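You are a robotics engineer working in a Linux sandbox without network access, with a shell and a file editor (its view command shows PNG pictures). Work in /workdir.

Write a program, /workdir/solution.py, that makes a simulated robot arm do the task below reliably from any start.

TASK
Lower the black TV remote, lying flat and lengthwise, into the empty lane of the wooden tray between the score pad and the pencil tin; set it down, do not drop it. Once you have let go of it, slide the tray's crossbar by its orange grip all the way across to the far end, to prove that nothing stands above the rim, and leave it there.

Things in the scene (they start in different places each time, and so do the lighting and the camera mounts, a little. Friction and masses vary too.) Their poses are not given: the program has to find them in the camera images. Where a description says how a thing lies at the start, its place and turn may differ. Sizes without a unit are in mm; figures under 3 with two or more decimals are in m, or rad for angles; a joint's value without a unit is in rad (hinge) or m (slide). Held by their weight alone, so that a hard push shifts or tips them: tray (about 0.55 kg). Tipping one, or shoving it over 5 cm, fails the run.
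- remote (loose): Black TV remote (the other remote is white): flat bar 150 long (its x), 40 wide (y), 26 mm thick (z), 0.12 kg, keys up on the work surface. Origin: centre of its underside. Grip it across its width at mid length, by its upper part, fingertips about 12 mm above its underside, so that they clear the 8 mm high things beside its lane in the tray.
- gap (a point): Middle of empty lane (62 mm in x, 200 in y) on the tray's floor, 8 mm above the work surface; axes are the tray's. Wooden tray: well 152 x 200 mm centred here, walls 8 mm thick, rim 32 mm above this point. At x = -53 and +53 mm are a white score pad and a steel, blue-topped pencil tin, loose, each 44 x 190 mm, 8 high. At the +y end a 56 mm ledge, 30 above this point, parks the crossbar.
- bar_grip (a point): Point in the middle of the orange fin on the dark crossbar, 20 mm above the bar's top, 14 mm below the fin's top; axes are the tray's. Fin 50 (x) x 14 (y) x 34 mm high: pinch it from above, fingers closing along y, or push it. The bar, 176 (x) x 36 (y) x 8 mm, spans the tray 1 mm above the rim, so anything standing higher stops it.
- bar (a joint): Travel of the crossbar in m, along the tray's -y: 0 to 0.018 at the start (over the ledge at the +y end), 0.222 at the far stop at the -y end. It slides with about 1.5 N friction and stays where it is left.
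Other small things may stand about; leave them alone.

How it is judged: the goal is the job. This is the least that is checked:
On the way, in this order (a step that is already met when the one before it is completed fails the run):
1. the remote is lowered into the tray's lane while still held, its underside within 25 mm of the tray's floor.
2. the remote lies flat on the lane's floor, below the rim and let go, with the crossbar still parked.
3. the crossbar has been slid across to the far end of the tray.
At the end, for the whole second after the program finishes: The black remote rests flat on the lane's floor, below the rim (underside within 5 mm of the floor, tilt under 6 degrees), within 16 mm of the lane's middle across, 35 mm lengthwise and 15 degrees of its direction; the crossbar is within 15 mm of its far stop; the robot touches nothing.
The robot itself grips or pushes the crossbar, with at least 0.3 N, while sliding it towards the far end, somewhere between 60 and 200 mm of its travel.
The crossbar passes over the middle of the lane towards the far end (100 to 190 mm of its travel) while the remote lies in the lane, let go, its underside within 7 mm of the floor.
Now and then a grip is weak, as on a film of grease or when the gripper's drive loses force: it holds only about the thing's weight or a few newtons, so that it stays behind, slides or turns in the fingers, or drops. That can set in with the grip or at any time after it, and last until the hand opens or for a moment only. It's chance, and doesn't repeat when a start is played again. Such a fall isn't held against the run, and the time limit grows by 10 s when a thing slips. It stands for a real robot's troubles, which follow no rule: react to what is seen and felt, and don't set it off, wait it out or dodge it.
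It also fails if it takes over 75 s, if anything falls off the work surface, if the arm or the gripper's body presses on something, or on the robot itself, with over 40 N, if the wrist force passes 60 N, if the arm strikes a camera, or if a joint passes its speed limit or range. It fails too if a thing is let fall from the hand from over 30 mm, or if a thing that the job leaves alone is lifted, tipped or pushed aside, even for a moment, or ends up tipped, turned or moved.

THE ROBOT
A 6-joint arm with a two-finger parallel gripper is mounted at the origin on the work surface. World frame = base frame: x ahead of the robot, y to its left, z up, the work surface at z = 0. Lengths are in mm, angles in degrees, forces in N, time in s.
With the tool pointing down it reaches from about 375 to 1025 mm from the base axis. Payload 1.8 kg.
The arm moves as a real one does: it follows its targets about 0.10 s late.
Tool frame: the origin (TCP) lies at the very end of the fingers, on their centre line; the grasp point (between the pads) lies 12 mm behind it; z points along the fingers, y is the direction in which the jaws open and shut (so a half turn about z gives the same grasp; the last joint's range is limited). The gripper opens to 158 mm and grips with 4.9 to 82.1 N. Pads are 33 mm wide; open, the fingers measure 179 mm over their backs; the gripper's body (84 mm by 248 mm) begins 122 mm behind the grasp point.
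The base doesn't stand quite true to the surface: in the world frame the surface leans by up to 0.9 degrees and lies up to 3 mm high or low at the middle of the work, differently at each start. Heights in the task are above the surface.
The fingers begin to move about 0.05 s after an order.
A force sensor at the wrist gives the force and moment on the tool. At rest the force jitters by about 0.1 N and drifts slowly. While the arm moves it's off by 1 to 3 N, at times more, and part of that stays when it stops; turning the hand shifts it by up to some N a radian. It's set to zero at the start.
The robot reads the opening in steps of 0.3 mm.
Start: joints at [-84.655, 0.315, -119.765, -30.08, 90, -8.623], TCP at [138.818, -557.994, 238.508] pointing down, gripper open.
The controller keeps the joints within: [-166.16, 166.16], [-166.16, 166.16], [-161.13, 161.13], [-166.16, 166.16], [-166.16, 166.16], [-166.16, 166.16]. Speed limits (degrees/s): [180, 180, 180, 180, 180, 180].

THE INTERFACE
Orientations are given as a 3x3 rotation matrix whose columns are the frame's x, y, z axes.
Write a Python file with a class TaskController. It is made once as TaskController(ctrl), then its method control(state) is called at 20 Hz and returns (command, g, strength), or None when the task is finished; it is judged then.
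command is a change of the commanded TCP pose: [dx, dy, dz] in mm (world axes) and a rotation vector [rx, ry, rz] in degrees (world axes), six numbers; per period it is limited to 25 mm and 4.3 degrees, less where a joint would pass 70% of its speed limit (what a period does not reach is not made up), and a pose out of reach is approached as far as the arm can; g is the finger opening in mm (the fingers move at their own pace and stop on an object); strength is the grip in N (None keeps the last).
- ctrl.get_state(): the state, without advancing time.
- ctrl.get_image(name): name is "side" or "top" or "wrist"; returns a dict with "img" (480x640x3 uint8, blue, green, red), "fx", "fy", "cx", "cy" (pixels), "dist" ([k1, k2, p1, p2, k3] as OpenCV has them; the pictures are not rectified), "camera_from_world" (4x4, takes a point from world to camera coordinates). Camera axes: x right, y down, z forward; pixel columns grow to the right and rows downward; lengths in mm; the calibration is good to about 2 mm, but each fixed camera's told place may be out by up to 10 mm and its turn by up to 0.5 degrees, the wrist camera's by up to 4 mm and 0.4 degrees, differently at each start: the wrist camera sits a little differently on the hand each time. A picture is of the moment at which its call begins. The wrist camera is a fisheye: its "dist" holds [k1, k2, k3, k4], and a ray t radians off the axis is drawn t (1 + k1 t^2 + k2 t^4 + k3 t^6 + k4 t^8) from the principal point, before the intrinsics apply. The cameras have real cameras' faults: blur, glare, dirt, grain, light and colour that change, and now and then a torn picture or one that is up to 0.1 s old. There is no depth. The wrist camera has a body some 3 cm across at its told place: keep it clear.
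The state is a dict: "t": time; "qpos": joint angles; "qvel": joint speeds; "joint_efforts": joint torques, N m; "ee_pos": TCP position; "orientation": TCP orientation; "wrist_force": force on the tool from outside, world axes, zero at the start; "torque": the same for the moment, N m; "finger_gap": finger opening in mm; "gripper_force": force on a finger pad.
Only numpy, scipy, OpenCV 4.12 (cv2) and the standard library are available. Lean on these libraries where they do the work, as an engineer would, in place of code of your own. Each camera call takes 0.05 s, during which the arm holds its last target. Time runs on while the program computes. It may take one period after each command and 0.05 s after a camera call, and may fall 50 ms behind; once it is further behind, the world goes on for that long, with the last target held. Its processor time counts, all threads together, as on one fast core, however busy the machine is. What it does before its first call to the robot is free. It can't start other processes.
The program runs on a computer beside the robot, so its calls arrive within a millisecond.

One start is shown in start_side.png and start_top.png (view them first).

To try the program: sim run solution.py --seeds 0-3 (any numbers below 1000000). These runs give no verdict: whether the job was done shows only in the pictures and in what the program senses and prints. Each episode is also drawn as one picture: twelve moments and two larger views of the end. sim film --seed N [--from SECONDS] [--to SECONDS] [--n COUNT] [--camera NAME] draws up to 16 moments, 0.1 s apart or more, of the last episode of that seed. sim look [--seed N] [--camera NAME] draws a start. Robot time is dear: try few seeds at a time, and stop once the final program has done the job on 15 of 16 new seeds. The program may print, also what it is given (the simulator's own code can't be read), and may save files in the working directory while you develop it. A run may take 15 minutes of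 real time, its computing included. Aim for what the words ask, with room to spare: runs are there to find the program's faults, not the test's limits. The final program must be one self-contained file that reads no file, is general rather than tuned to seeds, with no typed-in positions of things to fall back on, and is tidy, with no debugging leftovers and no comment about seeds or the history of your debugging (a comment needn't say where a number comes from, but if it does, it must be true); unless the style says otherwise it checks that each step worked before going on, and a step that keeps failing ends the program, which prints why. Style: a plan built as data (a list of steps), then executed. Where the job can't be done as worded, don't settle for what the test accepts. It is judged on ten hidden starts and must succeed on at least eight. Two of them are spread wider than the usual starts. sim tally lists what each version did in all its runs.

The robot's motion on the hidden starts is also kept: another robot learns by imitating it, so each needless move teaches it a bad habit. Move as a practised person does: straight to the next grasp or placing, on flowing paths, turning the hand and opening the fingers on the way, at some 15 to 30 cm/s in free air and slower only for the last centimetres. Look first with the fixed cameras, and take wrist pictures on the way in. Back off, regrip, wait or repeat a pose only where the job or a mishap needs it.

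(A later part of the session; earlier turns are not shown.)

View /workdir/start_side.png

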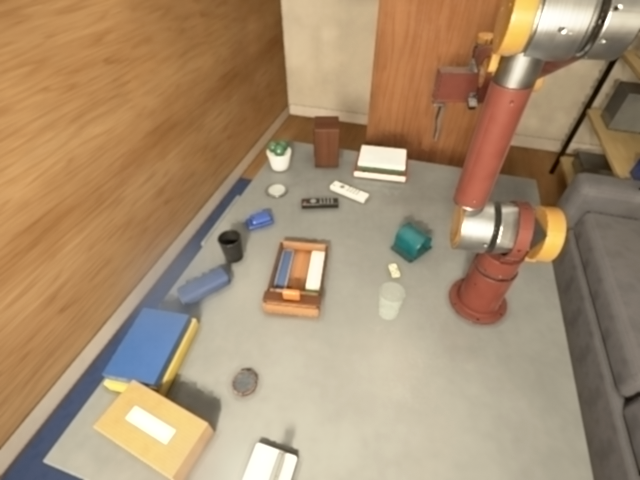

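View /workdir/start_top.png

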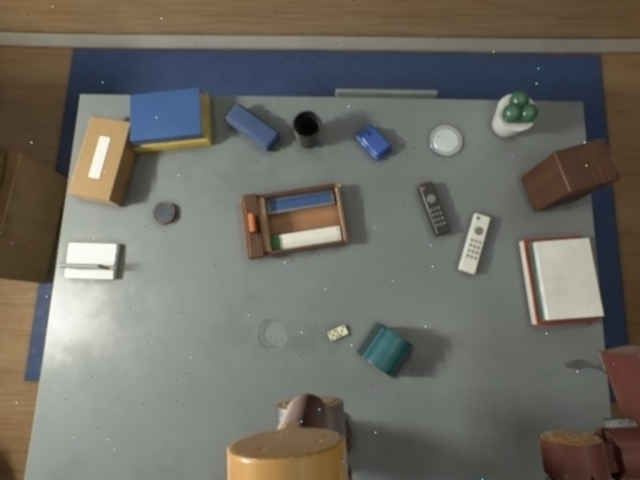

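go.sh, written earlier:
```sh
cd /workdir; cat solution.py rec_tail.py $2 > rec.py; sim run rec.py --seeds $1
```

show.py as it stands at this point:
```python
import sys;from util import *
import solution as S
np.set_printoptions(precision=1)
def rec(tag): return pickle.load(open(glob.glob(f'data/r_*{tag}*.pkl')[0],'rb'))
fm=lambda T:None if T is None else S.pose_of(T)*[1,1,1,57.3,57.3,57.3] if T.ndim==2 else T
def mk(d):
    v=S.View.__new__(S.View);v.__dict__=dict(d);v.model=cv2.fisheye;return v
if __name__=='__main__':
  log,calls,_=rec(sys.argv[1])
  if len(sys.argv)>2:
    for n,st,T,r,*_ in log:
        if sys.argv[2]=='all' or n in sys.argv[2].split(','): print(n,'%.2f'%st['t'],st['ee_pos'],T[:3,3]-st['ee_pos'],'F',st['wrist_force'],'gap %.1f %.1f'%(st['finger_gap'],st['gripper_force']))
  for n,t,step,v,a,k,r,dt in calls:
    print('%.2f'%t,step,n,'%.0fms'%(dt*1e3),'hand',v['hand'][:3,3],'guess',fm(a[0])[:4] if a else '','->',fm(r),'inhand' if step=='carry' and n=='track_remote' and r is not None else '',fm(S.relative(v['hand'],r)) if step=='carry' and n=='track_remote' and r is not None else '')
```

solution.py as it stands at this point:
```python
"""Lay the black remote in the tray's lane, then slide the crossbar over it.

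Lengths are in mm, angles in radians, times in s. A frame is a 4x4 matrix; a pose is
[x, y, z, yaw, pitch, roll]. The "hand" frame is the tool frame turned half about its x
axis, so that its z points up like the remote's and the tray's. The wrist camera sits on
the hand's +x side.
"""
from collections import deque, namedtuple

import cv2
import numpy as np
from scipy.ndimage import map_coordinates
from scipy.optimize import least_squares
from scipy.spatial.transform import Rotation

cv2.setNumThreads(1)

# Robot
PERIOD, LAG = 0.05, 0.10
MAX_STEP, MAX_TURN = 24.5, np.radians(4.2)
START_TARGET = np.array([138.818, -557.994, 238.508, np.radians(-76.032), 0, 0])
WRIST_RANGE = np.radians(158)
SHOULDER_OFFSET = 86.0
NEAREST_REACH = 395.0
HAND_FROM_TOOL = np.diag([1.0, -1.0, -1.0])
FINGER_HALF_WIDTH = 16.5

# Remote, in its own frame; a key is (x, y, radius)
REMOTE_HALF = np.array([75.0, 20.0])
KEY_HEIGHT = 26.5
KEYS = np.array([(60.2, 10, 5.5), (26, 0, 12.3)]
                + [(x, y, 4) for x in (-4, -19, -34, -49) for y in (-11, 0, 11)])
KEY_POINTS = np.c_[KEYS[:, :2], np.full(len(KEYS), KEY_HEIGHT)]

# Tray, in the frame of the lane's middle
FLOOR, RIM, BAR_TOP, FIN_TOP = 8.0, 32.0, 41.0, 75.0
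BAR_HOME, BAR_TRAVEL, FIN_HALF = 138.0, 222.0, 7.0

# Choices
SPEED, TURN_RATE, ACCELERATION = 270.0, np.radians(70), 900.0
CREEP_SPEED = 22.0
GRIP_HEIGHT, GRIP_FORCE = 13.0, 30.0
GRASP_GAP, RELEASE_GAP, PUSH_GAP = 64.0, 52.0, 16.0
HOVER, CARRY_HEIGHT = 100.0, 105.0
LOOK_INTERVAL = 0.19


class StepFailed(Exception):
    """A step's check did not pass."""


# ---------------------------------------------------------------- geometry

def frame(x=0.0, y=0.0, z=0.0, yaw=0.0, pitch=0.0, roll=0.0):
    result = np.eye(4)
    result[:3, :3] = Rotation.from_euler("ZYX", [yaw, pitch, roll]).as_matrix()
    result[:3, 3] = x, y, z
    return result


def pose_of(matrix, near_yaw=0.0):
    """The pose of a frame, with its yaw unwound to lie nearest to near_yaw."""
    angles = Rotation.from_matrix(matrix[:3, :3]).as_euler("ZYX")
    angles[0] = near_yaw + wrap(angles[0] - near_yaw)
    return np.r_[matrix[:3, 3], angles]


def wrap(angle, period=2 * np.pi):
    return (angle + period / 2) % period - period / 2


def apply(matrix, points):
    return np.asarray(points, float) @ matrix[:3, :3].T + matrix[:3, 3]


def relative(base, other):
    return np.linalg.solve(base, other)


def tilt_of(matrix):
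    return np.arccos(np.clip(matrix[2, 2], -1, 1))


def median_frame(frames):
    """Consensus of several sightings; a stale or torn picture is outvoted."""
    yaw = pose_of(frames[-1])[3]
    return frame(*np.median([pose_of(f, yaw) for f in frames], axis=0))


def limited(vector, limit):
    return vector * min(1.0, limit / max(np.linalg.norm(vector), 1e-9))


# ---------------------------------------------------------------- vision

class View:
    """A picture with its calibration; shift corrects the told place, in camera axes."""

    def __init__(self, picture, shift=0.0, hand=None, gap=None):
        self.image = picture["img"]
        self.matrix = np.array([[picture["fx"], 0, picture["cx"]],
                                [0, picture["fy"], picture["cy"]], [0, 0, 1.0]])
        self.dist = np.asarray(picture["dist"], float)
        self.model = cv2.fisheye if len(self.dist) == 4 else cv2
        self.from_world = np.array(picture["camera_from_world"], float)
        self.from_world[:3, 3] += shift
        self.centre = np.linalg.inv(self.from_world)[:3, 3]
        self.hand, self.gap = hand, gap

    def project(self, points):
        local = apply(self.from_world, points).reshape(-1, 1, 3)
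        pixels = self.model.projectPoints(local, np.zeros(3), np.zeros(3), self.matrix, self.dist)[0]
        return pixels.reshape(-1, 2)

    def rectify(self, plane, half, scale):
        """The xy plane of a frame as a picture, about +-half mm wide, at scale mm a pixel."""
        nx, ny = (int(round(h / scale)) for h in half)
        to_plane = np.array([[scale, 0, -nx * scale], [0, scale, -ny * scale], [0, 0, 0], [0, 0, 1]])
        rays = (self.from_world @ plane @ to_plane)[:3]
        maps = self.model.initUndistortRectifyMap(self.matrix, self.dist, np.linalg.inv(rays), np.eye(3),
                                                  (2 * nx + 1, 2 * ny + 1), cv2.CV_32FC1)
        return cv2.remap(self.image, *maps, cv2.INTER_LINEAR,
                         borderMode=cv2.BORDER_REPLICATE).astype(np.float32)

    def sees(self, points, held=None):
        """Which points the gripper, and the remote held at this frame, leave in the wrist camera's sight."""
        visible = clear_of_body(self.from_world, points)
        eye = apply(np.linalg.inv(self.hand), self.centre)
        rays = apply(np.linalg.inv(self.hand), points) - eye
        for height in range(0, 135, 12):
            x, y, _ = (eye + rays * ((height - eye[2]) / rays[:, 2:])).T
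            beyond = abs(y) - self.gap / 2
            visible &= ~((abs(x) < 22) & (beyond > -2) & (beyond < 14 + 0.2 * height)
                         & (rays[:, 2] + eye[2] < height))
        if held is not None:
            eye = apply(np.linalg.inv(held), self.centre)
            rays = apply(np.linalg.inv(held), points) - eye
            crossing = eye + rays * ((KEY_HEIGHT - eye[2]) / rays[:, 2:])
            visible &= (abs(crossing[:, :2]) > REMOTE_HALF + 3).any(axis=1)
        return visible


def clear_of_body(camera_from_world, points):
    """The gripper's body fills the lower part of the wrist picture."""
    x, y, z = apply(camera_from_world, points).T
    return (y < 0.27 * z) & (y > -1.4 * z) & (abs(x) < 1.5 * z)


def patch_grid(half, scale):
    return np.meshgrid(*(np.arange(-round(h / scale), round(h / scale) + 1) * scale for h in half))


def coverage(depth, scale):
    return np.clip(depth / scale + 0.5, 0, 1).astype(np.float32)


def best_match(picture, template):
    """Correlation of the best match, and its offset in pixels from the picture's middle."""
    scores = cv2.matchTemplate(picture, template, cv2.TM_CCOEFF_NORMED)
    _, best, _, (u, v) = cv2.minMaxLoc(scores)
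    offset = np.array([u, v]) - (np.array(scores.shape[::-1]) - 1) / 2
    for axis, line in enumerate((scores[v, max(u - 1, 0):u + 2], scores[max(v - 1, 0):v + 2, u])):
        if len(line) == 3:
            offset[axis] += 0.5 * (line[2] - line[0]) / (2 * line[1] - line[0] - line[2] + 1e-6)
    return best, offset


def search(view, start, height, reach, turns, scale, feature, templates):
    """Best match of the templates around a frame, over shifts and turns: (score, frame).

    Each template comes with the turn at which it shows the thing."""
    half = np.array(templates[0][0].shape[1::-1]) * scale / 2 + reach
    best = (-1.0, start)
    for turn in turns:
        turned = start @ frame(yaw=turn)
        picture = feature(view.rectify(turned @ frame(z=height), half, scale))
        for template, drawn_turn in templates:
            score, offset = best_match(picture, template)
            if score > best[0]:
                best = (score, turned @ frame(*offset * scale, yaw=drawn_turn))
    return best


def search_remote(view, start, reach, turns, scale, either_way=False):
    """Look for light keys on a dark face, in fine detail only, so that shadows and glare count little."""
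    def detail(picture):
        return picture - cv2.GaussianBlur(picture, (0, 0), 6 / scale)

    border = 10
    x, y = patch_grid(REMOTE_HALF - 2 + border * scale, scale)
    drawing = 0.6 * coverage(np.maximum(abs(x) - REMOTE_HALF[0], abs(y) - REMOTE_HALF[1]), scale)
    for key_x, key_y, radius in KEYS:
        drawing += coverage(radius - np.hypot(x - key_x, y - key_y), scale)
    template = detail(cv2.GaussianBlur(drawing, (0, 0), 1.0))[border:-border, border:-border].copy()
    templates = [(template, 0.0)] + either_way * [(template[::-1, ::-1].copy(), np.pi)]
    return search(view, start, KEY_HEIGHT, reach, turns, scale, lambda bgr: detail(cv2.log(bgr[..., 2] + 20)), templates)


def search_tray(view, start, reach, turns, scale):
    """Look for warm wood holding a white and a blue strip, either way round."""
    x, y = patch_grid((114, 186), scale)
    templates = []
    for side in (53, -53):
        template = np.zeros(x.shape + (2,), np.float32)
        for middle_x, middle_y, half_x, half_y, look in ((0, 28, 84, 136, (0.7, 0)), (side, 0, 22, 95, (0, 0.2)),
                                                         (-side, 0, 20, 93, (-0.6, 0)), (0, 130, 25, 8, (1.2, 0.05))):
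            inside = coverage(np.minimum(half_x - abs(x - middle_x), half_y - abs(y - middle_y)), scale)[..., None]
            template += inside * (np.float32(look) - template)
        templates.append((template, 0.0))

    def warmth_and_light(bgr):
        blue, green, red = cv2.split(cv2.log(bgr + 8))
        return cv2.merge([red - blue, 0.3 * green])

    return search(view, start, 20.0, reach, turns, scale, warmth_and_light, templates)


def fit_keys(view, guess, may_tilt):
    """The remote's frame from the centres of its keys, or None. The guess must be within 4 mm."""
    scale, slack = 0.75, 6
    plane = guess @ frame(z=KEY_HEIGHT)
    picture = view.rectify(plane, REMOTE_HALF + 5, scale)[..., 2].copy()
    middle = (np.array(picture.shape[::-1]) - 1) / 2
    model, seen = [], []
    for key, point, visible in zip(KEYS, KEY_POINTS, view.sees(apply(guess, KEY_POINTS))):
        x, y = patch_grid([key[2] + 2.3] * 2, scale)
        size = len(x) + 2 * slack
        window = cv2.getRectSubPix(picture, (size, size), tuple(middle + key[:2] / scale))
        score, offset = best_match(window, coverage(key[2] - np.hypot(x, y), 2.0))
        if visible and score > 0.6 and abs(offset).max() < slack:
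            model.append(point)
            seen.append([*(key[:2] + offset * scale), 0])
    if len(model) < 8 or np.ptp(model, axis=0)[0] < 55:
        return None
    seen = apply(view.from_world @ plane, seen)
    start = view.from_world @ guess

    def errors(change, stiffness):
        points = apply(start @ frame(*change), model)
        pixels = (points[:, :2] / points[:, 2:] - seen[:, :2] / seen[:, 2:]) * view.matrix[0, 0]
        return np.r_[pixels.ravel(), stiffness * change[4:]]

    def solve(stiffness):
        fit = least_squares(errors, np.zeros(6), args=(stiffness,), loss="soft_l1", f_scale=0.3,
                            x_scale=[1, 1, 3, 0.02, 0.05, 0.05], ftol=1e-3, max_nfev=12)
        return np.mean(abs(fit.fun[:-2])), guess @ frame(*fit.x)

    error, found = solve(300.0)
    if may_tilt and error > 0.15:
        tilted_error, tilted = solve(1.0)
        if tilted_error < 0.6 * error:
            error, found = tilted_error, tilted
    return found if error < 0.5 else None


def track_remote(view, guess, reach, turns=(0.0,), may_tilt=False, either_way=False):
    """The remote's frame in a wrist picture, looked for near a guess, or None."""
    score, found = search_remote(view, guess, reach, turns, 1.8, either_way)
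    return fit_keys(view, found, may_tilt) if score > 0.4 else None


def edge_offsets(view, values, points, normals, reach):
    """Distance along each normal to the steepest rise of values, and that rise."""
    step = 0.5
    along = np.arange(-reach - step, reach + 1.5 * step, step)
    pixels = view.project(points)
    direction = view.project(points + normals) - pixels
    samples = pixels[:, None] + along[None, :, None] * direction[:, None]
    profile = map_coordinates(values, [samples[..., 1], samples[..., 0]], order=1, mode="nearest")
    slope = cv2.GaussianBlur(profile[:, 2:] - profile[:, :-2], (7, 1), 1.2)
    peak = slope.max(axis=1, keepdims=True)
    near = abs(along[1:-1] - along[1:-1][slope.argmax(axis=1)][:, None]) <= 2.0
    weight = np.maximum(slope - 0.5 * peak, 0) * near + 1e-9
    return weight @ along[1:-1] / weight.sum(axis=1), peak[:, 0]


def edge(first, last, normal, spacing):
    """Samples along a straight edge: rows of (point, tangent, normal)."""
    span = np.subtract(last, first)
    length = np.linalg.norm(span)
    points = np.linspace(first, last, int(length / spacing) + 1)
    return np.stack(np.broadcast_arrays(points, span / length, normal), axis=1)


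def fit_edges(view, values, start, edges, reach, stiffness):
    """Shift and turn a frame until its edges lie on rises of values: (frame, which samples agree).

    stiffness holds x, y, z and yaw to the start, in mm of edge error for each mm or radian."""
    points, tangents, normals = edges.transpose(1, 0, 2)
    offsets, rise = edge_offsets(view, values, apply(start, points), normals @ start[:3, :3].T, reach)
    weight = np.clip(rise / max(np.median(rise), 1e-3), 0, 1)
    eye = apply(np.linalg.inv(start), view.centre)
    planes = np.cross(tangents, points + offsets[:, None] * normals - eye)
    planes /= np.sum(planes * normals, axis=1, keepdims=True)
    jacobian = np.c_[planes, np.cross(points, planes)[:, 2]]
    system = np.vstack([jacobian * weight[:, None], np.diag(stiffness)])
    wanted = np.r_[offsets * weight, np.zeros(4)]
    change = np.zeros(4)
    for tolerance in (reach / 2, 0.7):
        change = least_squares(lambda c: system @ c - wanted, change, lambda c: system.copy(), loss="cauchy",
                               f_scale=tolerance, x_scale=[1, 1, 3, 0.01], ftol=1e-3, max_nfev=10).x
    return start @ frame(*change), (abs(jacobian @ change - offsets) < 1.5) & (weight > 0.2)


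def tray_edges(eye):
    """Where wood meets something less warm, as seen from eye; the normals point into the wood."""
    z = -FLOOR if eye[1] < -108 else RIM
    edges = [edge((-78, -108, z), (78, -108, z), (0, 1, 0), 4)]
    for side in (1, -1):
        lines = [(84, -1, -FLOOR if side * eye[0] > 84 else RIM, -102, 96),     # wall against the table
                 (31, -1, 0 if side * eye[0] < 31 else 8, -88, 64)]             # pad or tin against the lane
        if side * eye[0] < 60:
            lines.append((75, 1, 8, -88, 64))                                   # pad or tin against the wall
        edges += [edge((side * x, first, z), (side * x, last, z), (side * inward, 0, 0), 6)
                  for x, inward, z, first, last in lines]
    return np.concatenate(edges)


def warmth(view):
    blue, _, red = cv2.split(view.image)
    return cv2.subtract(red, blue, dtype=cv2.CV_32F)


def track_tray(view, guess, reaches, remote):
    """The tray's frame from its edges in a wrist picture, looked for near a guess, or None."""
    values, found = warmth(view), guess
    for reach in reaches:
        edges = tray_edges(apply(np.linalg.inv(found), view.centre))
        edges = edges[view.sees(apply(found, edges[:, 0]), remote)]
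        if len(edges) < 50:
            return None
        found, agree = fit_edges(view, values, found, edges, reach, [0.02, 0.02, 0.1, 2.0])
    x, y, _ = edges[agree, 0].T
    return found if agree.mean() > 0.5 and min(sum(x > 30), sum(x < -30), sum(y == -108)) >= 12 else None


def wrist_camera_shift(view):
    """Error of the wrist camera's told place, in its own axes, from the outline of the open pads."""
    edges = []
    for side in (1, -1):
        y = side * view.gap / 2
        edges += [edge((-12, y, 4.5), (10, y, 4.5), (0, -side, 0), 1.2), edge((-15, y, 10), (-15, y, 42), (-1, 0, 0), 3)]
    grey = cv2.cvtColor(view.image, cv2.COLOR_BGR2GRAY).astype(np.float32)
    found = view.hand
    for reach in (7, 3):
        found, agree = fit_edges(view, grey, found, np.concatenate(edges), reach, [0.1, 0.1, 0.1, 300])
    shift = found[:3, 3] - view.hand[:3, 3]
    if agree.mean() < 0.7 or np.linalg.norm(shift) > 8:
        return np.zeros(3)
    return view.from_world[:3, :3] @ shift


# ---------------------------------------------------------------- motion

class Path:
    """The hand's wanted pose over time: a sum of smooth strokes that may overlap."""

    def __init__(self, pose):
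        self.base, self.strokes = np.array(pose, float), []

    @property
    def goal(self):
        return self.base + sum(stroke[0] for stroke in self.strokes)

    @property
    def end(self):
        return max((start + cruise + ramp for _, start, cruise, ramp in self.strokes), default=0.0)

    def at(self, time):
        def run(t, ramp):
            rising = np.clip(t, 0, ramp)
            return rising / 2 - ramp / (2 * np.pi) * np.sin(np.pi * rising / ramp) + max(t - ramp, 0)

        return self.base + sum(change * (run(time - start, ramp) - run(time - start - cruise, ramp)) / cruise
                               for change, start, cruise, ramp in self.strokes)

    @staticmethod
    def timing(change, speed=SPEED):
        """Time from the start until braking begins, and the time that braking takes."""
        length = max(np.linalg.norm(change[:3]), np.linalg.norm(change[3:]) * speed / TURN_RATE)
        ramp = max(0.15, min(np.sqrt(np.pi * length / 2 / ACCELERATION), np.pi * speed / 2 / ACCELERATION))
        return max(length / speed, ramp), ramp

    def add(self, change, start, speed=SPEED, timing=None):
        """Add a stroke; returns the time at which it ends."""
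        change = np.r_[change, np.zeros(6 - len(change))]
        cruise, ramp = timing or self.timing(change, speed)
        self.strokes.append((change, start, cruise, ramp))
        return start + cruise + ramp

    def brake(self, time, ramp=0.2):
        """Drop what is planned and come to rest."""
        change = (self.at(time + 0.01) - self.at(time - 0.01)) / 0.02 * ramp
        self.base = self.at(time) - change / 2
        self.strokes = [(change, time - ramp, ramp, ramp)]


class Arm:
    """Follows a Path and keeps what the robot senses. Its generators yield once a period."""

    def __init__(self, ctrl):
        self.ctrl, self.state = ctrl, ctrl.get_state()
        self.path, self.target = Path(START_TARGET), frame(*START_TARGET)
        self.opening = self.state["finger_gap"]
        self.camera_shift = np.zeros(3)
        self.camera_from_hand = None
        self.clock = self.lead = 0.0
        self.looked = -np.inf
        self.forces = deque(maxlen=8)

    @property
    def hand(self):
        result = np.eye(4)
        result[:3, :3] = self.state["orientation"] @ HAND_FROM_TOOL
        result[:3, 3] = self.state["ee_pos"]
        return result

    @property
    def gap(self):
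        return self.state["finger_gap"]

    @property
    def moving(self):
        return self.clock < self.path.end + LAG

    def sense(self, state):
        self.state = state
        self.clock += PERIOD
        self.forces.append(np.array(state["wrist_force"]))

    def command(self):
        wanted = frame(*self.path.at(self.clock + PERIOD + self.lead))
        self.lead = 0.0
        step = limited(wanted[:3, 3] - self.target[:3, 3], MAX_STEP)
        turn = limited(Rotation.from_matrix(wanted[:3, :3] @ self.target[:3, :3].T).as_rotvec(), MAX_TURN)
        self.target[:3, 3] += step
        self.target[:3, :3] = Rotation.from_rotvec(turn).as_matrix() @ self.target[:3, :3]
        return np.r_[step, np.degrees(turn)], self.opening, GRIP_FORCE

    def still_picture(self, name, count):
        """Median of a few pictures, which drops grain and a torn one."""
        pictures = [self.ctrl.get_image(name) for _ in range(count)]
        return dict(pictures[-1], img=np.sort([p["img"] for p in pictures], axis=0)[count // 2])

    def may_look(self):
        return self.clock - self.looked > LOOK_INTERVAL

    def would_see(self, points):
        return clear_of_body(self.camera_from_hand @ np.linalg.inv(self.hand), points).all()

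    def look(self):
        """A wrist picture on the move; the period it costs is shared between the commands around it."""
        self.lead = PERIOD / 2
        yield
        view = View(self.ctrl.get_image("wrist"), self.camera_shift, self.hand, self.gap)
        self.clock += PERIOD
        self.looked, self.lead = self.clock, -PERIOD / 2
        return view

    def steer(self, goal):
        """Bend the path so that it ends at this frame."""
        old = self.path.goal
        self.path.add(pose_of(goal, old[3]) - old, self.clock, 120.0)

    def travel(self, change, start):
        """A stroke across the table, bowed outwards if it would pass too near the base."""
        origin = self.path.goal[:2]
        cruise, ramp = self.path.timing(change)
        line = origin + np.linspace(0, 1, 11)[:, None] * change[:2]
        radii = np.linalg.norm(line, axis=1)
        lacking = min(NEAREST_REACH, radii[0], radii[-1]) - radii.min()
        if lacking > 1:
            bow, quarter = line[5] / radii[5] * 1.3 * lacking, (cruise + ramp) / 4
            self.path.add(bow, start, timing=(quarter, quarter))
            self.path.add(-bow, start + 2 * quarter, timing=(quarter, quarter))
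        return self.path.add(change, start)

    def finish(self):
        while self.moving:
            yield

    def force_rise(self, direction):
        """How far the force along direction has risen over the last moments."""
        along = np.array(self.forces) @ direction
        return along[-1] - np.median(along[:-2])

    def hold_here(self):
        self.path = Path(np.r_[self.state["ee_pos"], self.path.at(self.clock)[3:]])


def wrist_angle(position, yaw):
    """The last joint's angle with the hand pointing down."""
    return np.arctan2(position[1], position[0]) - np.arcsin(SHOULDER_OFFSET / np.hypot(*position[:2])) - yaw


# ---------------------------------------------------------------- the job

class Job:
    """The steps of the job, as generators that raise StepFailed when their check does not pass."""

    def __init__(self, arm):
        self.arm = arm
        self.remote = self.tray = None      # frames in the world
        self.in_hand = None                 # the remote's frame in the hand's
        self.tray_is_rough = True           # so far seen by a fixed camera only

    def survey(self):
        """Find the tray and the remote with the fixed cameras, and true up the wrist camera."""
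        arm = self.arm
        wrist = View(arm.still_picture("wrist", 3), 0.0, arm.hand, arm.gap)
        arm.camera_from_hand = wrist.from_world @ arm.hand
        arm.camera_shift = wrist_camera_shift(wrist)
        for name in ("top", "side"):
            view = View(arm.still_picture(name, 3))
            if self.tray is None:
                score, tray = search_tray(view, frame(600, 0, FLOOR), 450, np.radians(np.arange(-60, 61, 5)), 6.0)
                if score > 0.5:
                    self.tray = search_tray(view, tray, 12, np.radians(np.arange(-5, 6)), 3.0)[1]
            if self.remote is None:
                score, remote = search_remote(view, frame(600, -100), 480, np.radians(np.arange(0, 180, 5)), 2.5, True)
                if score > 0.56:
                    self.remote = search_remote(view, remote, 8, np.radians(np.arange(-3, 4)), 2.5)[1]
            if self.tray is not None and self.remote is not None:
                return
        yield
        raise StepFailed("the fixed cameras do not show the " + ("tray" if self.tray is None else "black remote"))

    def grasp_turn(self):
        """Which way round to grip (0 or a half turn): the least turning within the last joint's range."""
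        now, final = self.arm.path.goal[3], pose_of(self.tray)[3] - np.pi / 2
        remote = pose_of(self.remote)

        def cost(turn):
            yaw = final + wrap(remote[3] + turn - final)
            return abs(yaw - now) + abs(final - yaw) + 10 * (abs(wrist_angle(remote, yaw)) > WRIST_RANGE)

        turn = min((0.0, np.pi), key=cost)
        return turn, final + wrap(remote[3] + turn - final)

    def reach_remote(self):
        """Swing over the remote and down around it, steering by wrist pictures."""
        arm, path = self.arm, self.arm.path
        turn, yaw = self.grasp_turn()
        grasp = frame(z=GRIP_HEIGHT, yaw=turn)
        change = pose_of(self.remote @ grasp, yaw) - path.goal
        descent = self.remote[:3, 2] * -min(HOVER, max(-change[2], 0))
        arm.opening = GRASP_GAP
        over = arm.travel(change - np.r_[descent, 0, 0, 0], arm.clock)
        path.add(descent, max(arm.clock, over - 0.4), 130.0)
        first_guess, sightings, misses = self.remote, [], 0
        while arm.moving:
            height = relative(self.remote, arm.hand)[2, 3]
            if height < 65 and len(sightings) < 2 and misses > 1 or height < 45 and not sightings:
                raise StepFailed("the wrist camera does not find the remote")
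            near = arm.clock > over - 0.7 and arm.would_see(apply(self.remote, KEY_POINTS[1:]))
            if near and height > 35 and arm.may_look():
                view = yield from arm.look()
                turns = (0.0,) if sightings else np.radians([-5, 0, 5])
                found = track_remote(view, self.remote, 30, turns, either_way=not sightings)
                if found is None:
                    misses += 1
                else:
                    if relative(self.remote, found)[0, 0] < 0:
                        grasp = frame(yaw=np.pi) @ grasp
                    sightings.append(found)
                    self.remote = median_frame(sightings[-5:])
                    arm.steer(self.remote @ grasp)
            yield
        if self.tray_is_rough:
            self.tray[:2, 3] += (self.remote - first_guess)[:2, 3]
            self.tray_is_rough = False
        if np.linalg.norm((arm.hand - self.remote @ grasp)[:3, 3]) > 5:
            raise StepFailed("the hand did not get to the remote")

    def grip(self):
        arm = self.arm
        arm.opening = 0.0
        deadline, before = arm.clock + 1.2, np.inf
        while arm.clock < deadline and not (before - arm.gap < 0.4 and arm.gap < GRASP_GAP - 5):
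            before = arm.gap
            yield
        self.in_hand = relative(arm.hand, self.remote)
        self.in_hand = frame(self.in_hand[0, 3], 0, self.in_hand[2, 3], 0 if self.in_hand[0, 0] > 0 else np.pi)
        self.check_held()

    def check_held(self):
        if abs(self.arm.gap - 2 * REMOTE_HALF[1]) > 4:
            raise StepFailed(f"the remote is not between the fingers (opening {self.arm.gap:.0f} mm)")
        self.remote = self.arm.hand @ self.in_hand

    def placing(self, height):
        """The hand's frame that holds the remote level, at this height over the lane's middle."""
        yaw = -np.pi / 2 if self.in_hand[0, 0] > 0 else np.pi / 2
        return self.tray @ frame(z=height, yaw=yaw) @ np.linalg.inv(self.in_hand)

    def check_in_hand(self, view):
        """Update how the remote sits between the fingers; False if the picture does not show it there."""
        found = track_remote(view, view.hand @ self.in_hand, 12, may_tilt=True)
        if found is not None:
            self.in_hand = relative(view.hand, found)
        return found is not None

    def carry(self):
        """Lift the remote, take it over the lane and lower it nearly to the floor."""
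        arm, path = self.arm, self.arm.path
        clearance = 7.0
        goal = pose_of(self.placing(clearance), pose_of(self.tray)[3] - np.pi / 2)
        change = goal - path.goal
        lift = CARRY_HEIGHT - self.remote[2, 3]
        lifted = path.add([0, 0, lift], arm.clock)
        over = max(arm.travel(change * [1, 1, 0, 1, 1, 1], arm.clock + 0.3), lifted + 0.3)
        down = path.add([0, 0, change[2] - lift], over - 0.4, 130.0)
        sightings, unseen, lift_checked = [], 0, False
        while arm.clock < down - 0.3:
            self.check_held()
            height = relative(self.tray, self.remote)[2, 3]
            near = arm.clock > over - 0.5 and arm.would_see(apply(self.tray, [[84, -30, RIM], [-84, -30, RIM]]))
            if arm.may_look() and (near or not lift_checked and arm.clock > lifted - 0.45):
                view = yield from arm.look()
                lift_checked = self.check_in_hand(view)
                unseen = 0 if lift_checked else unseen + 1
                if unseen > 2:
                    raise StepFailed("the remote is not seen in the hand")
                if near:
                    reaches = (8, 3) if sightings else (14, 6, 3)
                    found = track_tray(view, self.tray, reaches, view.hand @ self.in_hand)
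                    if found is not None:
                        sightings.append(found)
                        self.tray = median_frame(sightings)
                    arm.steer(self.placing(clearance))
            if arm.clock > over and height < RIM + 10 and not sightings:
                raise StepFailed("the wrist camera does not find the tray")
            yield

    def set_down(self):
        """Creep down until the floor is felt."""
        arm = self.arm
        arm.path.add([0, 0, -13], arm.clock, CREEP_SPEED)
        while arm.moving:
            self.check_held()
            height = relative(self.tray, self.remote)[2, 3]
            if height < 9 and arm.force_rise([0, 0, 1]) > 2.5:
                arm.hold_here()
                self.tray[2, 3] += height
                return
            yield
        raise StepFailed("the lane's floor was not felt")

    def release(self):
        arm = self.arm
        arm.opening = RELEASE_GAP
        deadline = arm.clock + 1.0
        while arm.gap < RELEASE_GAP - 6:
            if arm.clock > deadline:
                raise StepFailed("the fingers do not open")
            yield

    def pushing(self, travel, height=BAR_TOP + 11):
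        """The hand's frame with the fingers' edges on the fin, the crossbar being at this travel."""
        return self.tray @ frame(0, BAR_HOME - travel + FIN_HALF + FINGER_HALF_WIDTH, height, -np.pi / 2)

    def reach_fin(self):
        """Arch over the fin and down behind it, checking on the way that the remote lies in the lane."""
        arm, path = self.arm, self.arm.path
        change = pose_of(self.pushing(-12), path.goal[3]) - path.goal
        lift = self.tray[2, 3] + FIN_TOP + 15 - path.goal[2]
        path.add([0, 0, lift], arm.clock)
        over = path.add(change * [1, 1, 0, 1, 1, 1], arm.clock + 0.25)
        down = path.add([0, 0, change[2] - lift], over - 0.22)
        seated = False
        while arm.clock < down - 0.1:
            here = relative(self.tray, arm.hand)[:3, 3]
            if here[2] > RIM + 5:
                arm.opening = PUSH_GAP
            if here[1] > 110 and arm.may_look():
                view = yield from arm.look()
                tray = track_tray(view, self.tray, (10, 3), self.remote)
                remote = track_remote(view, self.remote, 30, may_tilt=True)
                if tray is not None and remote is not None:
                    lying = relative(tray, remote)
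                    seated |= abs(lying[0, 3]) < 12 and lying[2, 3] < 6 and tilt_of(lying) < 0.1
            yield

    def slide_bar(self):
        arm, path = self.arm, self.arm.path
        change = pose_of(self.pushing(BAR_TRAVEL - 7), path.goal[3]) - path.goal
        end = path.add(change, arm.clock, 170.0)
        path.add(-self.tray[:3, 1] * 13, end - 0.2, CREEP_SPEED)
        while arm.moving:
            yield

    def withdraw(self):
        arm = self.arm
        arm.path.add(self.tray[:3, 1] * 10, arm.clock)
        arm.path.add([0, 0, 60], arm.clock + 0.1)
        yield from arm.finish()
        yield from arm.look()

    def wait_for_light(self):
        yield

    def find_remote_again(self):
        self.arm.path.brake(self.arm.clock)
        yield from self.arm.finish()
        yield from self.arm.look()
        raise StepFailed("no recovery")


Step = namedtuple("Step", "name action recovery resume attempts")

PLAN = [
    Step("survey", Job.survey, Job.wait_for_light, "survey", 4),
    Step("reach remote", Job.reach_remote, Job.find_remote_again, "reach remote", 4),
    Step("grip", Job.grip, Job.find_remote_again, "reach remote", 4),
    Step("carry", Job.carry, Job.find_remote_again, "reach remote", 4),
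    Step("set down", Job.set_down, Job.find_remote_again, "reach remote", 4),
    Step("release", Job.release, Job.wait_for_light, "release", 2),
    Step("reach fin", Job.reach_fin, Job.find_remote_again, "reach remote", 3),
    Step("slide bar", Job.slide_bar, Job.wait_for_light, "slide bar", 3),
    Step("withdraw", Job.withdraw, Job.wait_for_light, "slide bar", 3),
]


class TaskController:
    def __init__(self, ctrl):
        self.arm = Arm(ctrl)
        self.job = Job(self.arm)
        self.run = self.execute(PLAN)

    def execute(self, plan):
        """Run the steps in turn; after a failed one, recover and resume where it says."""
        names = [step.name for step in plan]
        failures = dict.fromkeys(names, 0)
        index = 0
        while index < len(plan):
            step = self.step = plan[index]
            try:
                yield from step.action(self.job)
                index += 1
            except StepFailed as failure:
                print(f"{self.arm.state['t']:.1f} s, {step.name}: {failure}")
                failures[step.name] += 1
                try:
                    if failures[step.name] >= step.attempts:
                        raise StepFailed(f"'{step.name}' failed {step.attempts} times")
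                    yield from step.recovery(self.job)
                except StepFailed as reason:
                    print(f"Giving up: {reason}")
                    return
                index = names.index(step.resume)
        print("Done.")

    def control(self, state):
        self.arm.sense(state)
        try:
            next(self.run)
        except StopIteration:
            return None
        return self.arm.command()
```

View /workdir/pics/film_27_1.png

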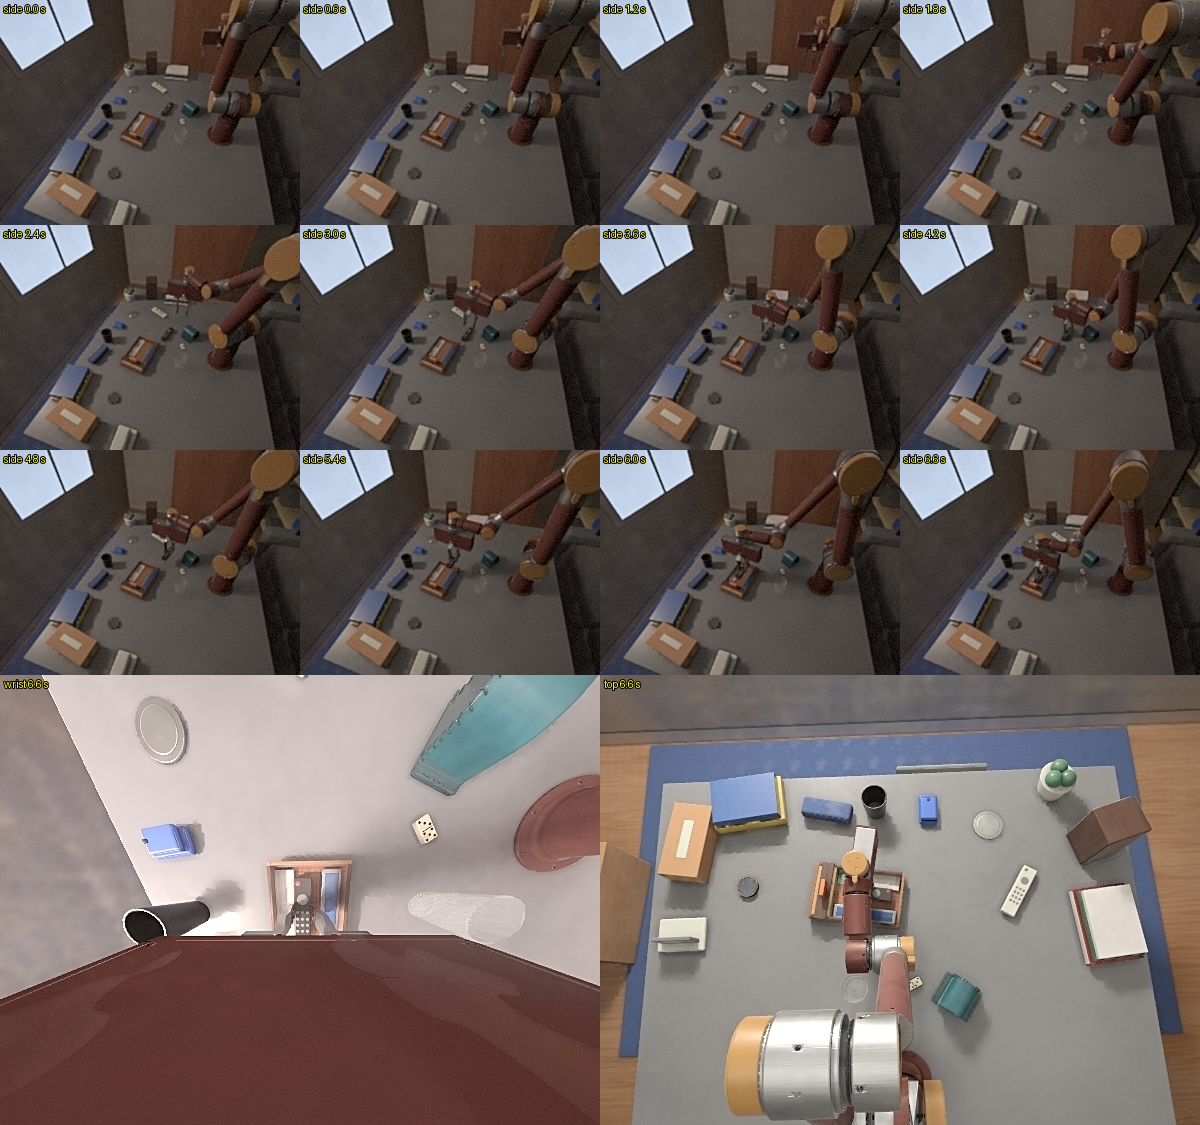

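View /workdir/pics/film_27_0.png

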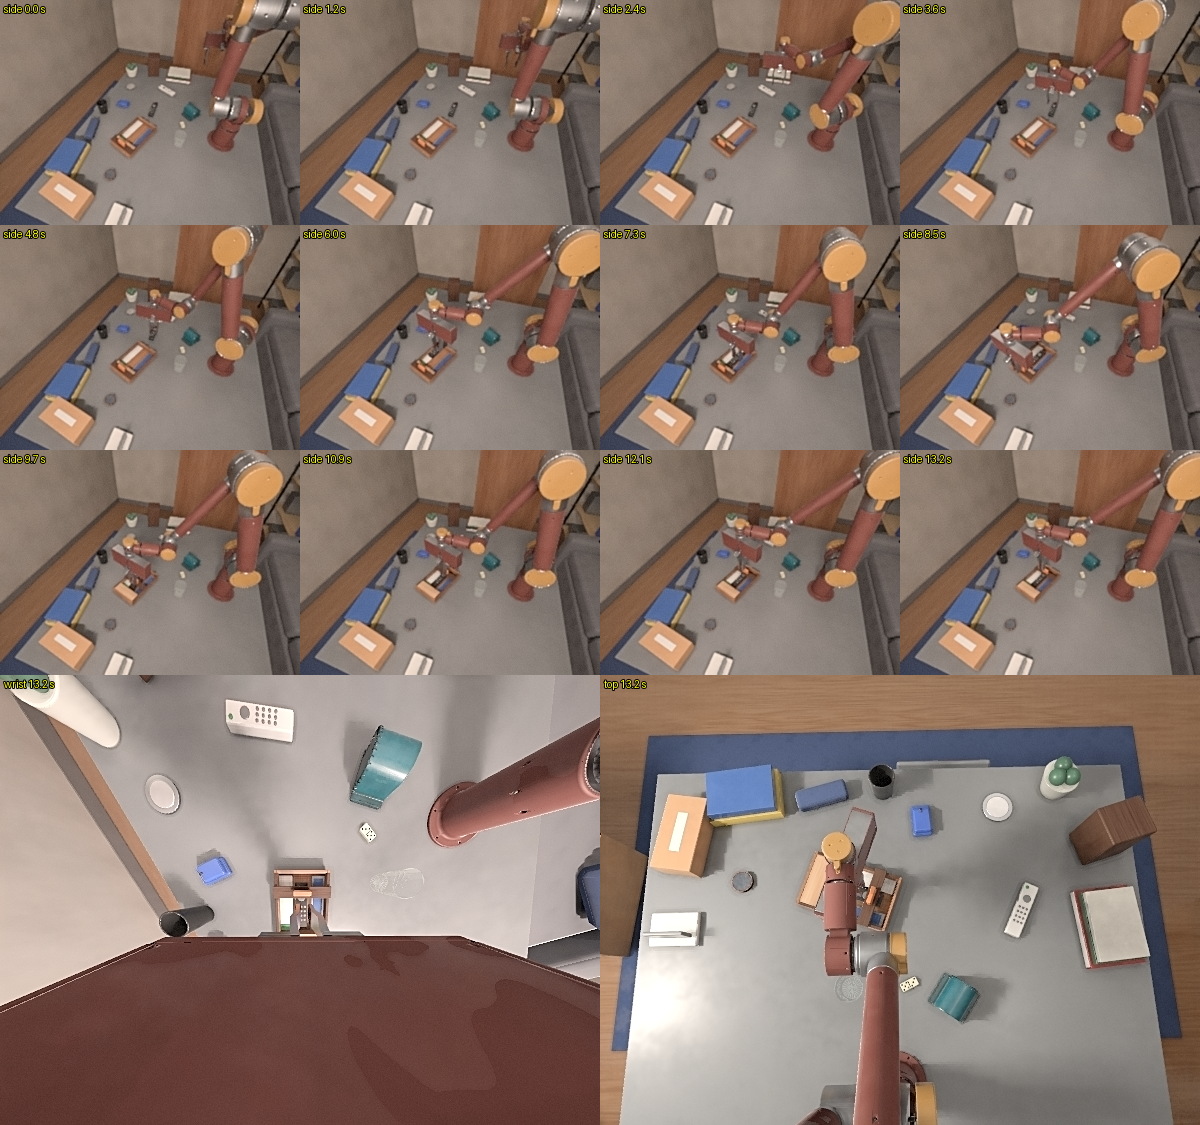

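```bash
cd /workdir; python3 - <<'E'
s=open('rec_tail.py').read()
a=s.index('class TaskController')
s=s[:a]+'''class _Ctrl:
    def __init__(s,c,f): s.c=c;s.f=f
    def get_state(s): return s.c.get_state()
    def get_image(s,n):
        p=s.c.get_image(n);_pk.dump(('pic',(n,_NOW[0],_NOW[1],p)),s.f);return p
class TaskController(_Base):
    def __init__(s,ctrl):
        tag='%d_%d'%(_tm.time()%1e6,_os.getpid());s.f=open(f'/workdir/data/r_{tag}.pkl','wb');print('rec',tag,flush=True)
        super().__init__(_Ctrl(ctrl,s.f))
    def control(s,st):
        _NOW[0]=st['t'];_NOW[1]=s.step.name if hasattr(s,'step') else ''
        r=super().control(st);j=s.job
        _pk.dump(('log',(s.step.name,st,s.arm.target.copy(),r,*[None if x is None else x.copy() for x in(j.remote,j.tray,j.in_hand)])),s.f)
        while _CALLS: _pk.dump(('call',_CALLS.pop(0)),s.f)
        s.f.flush()
        return r
'''
open('rec_tail.py','w').write(s)
s=open('show.py').read()
s=s.replace("def rec(tag): return pickle.load(open(glob.glob(f'data/r_*{tag}*.pkl')[0],'rb'))","""def rec(tag):
    f=open(sorted(glob.glob(f'data/r_*{tag}*.pkl'))[-1],'rb');o={'log':[],'call':[],'pic':[]}
    while 1:
        try:k,v=pickle.load(f)
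        except Exception:break
        o[k].append(v)
    return o['log'],o['call'],o['pic']""")
open('show.py','w').write(s)
s=open('solution.py').read()
a=s.index('    def look(self):');b=s.index('    def steer')
s=s[:a]+'''    def look(self):
        self.looked = self.clock
        return View(self.ctrl.get_image("wrist"), self.camera_shift, self.hand, self.gap)

'''+s[b:]
s=s.replace("yield from arm.look()","arm.look()").replace("yield from self.arm.look()","self.arm.look()").replace(" + self.lead))\n        self.lead = 0.0","))").replace("self.clock = self.lead = 0.0","self.clock = 0.0")
open('solution.py','w').write(s)
E
rm data/r_*; bash go.sh 1; python3 show.py _ "carry,set down,release" | tail -50; sim film --seed 0 --from 10.5 --to 13 --n 4 --camera wrist
```

```text
seed 1: stopped at 6.87 s: the force at the wrist passed 60 N (6.87 s, 0.4 s of it while the program computed)
  peaks (forces smoothed over 0.04 s; joint_speed as a share of its limit): {'wrist_N': 60.56, 'joint_speed': 0.34}
  printed:
    rec 222213_18097
seed 1 drawn, picture: /workdir/pics/film_28_1.png
1 run
carry 4.90 [ 397.8 -131.1   72.9] [13.1 15.5 30.4] F [-2.  -4.5 -3.3] gap 39.7 30.0
carry 4.95 [ 398.1 -125.1   80.5] [18.1 18.5 29.5] F [-3.7 -0.9 -3.7] gap 39.7 30.0
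carry 5.00 [ 402.1 -119.7   90.1] [20.2 23.6 24.3] F [-2.1 -0.8 -0.8] gap 39.7 30.0
carry 5.05 [ 407.8 -114.3   99.5] [21.2 29.5 17.4] F [-2.7 -3.5 -0.1] gap 39.7 30.0
carry 5.10 [ 414.6 -104.9  106.7] [21.2 31.8 11.2] F [-0.2  0.3  0.2] gap 39.7 30.0
carry 5.15 [420.4 -95.2 111. ] [22.2 33.7  7. ] F [-1.  -1.8  0.5] gap 39.7 30.0
carry 5.20 [426.5 -83.9 113.3] [23.  34.1  4.7] F [-0.7 -0.2 -1.8] gap 39.7 30.0
carry 5.25 [432.9 -72.6 115.3] [23.3 34.4  2.7] F [-1.9  0.2 -2.3] gap 39.7 30.0
carry 5.30 [440.3 -61.  116.3] [22.8 34.5  1.7] F [-0.2 -0.5 -0.5] gap 39.7 30.0
carry 5.35 [446.7 -49.9 116.4] [23.2 35.1  1.6] F [-1.2 -2.  -1.2] gap 39.7 30.0
carry 5.40 [453.2 -37.8 116. ] [23.5 34.6  1.9] F [-1.  -0.4 -2.5] gap 39.7 30.0
carry 5.45 [459.7 -26.5 115.8] [23.8 34.9  2.2] F [-0.4 -0.3 -2.2] gap 39.7 30.0
carry 5.50 [466.6 -15.  115.8] [23.8 35.1  2.2] F [-0.7 -1.  -1.5] gap 39.7 30.0
carry 5.55 [473.5  -3.4 115.8] [23.7 35.1  2.2] F [ 0.2 -0.4 -0.9] gap 39.7 30.0
carry 5.60 [480.4   8.  115.8] [23.5 35.2  2.2] F [-0.4  0.5 -2.1] gap 39.7 30.0
carry 5.70 [491.5  27.1 115.8] [18.6 27.   1.9] F [-0.3  1.4 -1.6] gap 39.7 30.0
carry 5.75 [495.2  32.7 115.4] [20.4 31.   0.9] F [-1.9 -3.2 -2. ] gap 39.7 30.0
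carry 5.80 [500.5  44.  114.9] [19.4 27.5 -2.1] F [-0.4  1.3 -2.3] gap 39.7 30.0
carry 5.85 [506.5  53.3 114.7] [17.  24.1 -7.6] F [-0.6  0.6 -0.5] gap 39.7 30.0
carry 5.95 [512.5  67.4 109.6] [ 14.1  14.  -10.7] F [-1.7  1.5 -2.5] gap 39.7 30.0
carry 6.00 [515.4  71.2 106.8] [ 14.3  12.4 -18. ] F [-3.1 -2.5 -0.3] gap 39.7 30.0
carry 6.05 [520.6  76.8 102.8] [ 11.7   7.8 -24.8] F [0.6 1.  1.5] gap 39.7 30.0
carry 6.10 [524.7  79.9  95.6] [  9.4   4.8 -27.5] F [-0.2  1.2  1.2] gap 39.7 30.0
carry 6.20 [524.7  82.1  76.1] [ 10.    2.6 -15.9] F [-2.7 -0.1 -4.7] gap 39.7 30.0
carry 6.25 [527.1  83.4  70.7] [  7.4   1.1 -17.1] F [-2.6  1.3 -1.2] gap 39.7 30.0
carry 6.30 [532.3  83.6  65.9] [  2.1   0.7 -18.6] F [3.  1.1 0.1] gap 39.7 30.0
carry 6.35 [532.9  82.3  58.8] [  1.3   1.9 -17.9] F [-1.1 -2.3 -1.9] gap 39.7 30.0
carry 6.45 [531.6  83.1  46.7] [  2.6   1.  -12.2] F [-1.7 -0.5 -3.9] gap 39.7 30.0
set down 6.50 [533.6  83.   44.2] [  0.4   0.9 -16.1] F [-0.7 -1.1 -0.9] gap 39.7 30.0
set down 6.55 [536.   83.6  40.6] [ -2.2   0.1 -18.9] F [0.7 1.6 0.8] gap 39.7 30.0
set down 6.60 [536.   83.   34.6] [ -2.2   0.6 -18.5] F [-0.1 -0.5 -1.1] gap 39.7 30.0
set down 6.65 [534.9  83.   27.6] [ -1.2   0.6 -15. ] F [-0.6 -1.  -1.9] gap 39.7 30.0
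set down 6.70 [534.2  83.5  21.3] [ -0.4   0.1 -10.5] F [-27.3  -0.6  48.7] gap 39.7 30.2
set down 6.75 [539.   83.3  21.2] [ -5.3   0.3 -11.6] F [-10.2  -0.6  33.6] gap 39.7 30.3
set down 6.80 [542.6  83.3  20.6] [ -8.9   0.3 -12. ] F [-18.1   0.1  54.2] gap 40.0 30.8
set down 6.85 [543.4  83.3  20.4] [ -9.7   0.3 -13. ] F [-19.3  -0.8  53.2] gap 40.0 30.8
0.00  wrist_camera_shift 4ms hand [ 138.5 -555.5  234.2] guess  -> [-2.4  0.9  0.3]  
2.80 reach remote track_remote 15ms hand [ 372.8 -159.2  127.5] guess [ 391.2 -121.4    0.  -104. ] -> [ 399.9 -134.3    0.8 -104.2    0.    -0. ]  
3.05 reach remote track_remote 11ms hand [ 393.6 -133.2  107.3] guess [ 399.9 -134.3    0.8 -104.2] -> [ 399.6 -134.7    1.9 -104.2    0.    -0. ]  
3.30 reach remote track_remote 8ms hand [ 404.4 -136.5   80.5] guess [ 399.7 -134.5    1.4 -104.2] -> [ 400.4 -134.7    0.2 -104.8    0.    -0. ]  
3.55 reach remote track_remote 8ms hand [ 405.3 -137.    54.3] guess [ 399.9 -134.7    0.8 -104.2] -> [ 399.5 -134.9    2.  -104.3    0.    -0. ]  
4.75 carry track_remote 12ms hand [ 394.  -130.5   45.2] guess [ 393.8 -130.6   31.  -104.2] -> [ 394.1 -131.1   31.8 -104.1    0.2   -0.7] inhand [  0.6   0.4 -13.4   0.2   0.   -0. ]
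5.60 carry track_remote 12ms hand [480.4   8.  115.8] guess [ 480.7    7.4  102.4 -101.6] -> [ 480.7    7.4  102.2 -101.6   -0.    -0.1] inhand [  0.6   0.4 -13.5   0.2   0.   -0. ]
5.60 carry track_tray 3ms hand [480.4   8.  115.8] guess [527.9  84.2   8.  -10. ] -> None  
5.85 carry track_remote 12ms hand [506.5  53.3 114.7] guess [ 506.8   52.7  101.1 -100.7] -> [ 506.8   52.6  101.2 -100.7    0.    -0.1] inhand [  0.7   0.4 -13.5   0.2   0.   -0. ]
5.85 carry track_tray 8ms hand [506.5  53.3 114.7] guess [527.9  84.2   8.  -10. ] -> [535.2  84.   -7.   -9.7   0.    0. ]  
6.10 carry track_remote 12ms hand [524.7  79.9  95.6] guess [ 525.    79.2   82.1 -100.2] -> [ 525.    79.1   82.2 -100.2    0.1   -0.1] inhand [  0.7   0.5 -13.4   0.2   0.   -0. ]
6.10 carry track_tray 8ms hand [524.7  79.9  95.6] guess [535.2  84.   -7.   -9.7] -> [534.1  82.8  -6.   -9.7   0.    0. ]  
6.35 carry track_remote 8ms hand [532.9  82.3  58.8] guess [ 533.2   81.5   45.4 -100. ] -> [ 533.2   81.5   45.2 -100.    -0.1   -0.2] inhand [  0.7   0.4 -13.6   0.2   0.   -0. ]
6.35 carry track_tray 4ms hand [532.9  82.3  58.8] guess [534.6  83.4  -6.5  -9.7] -> [533.6  82.6  -4.   -9.7   0.    0. ]  
picture: /workdir/pics/part_0_0.png
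```

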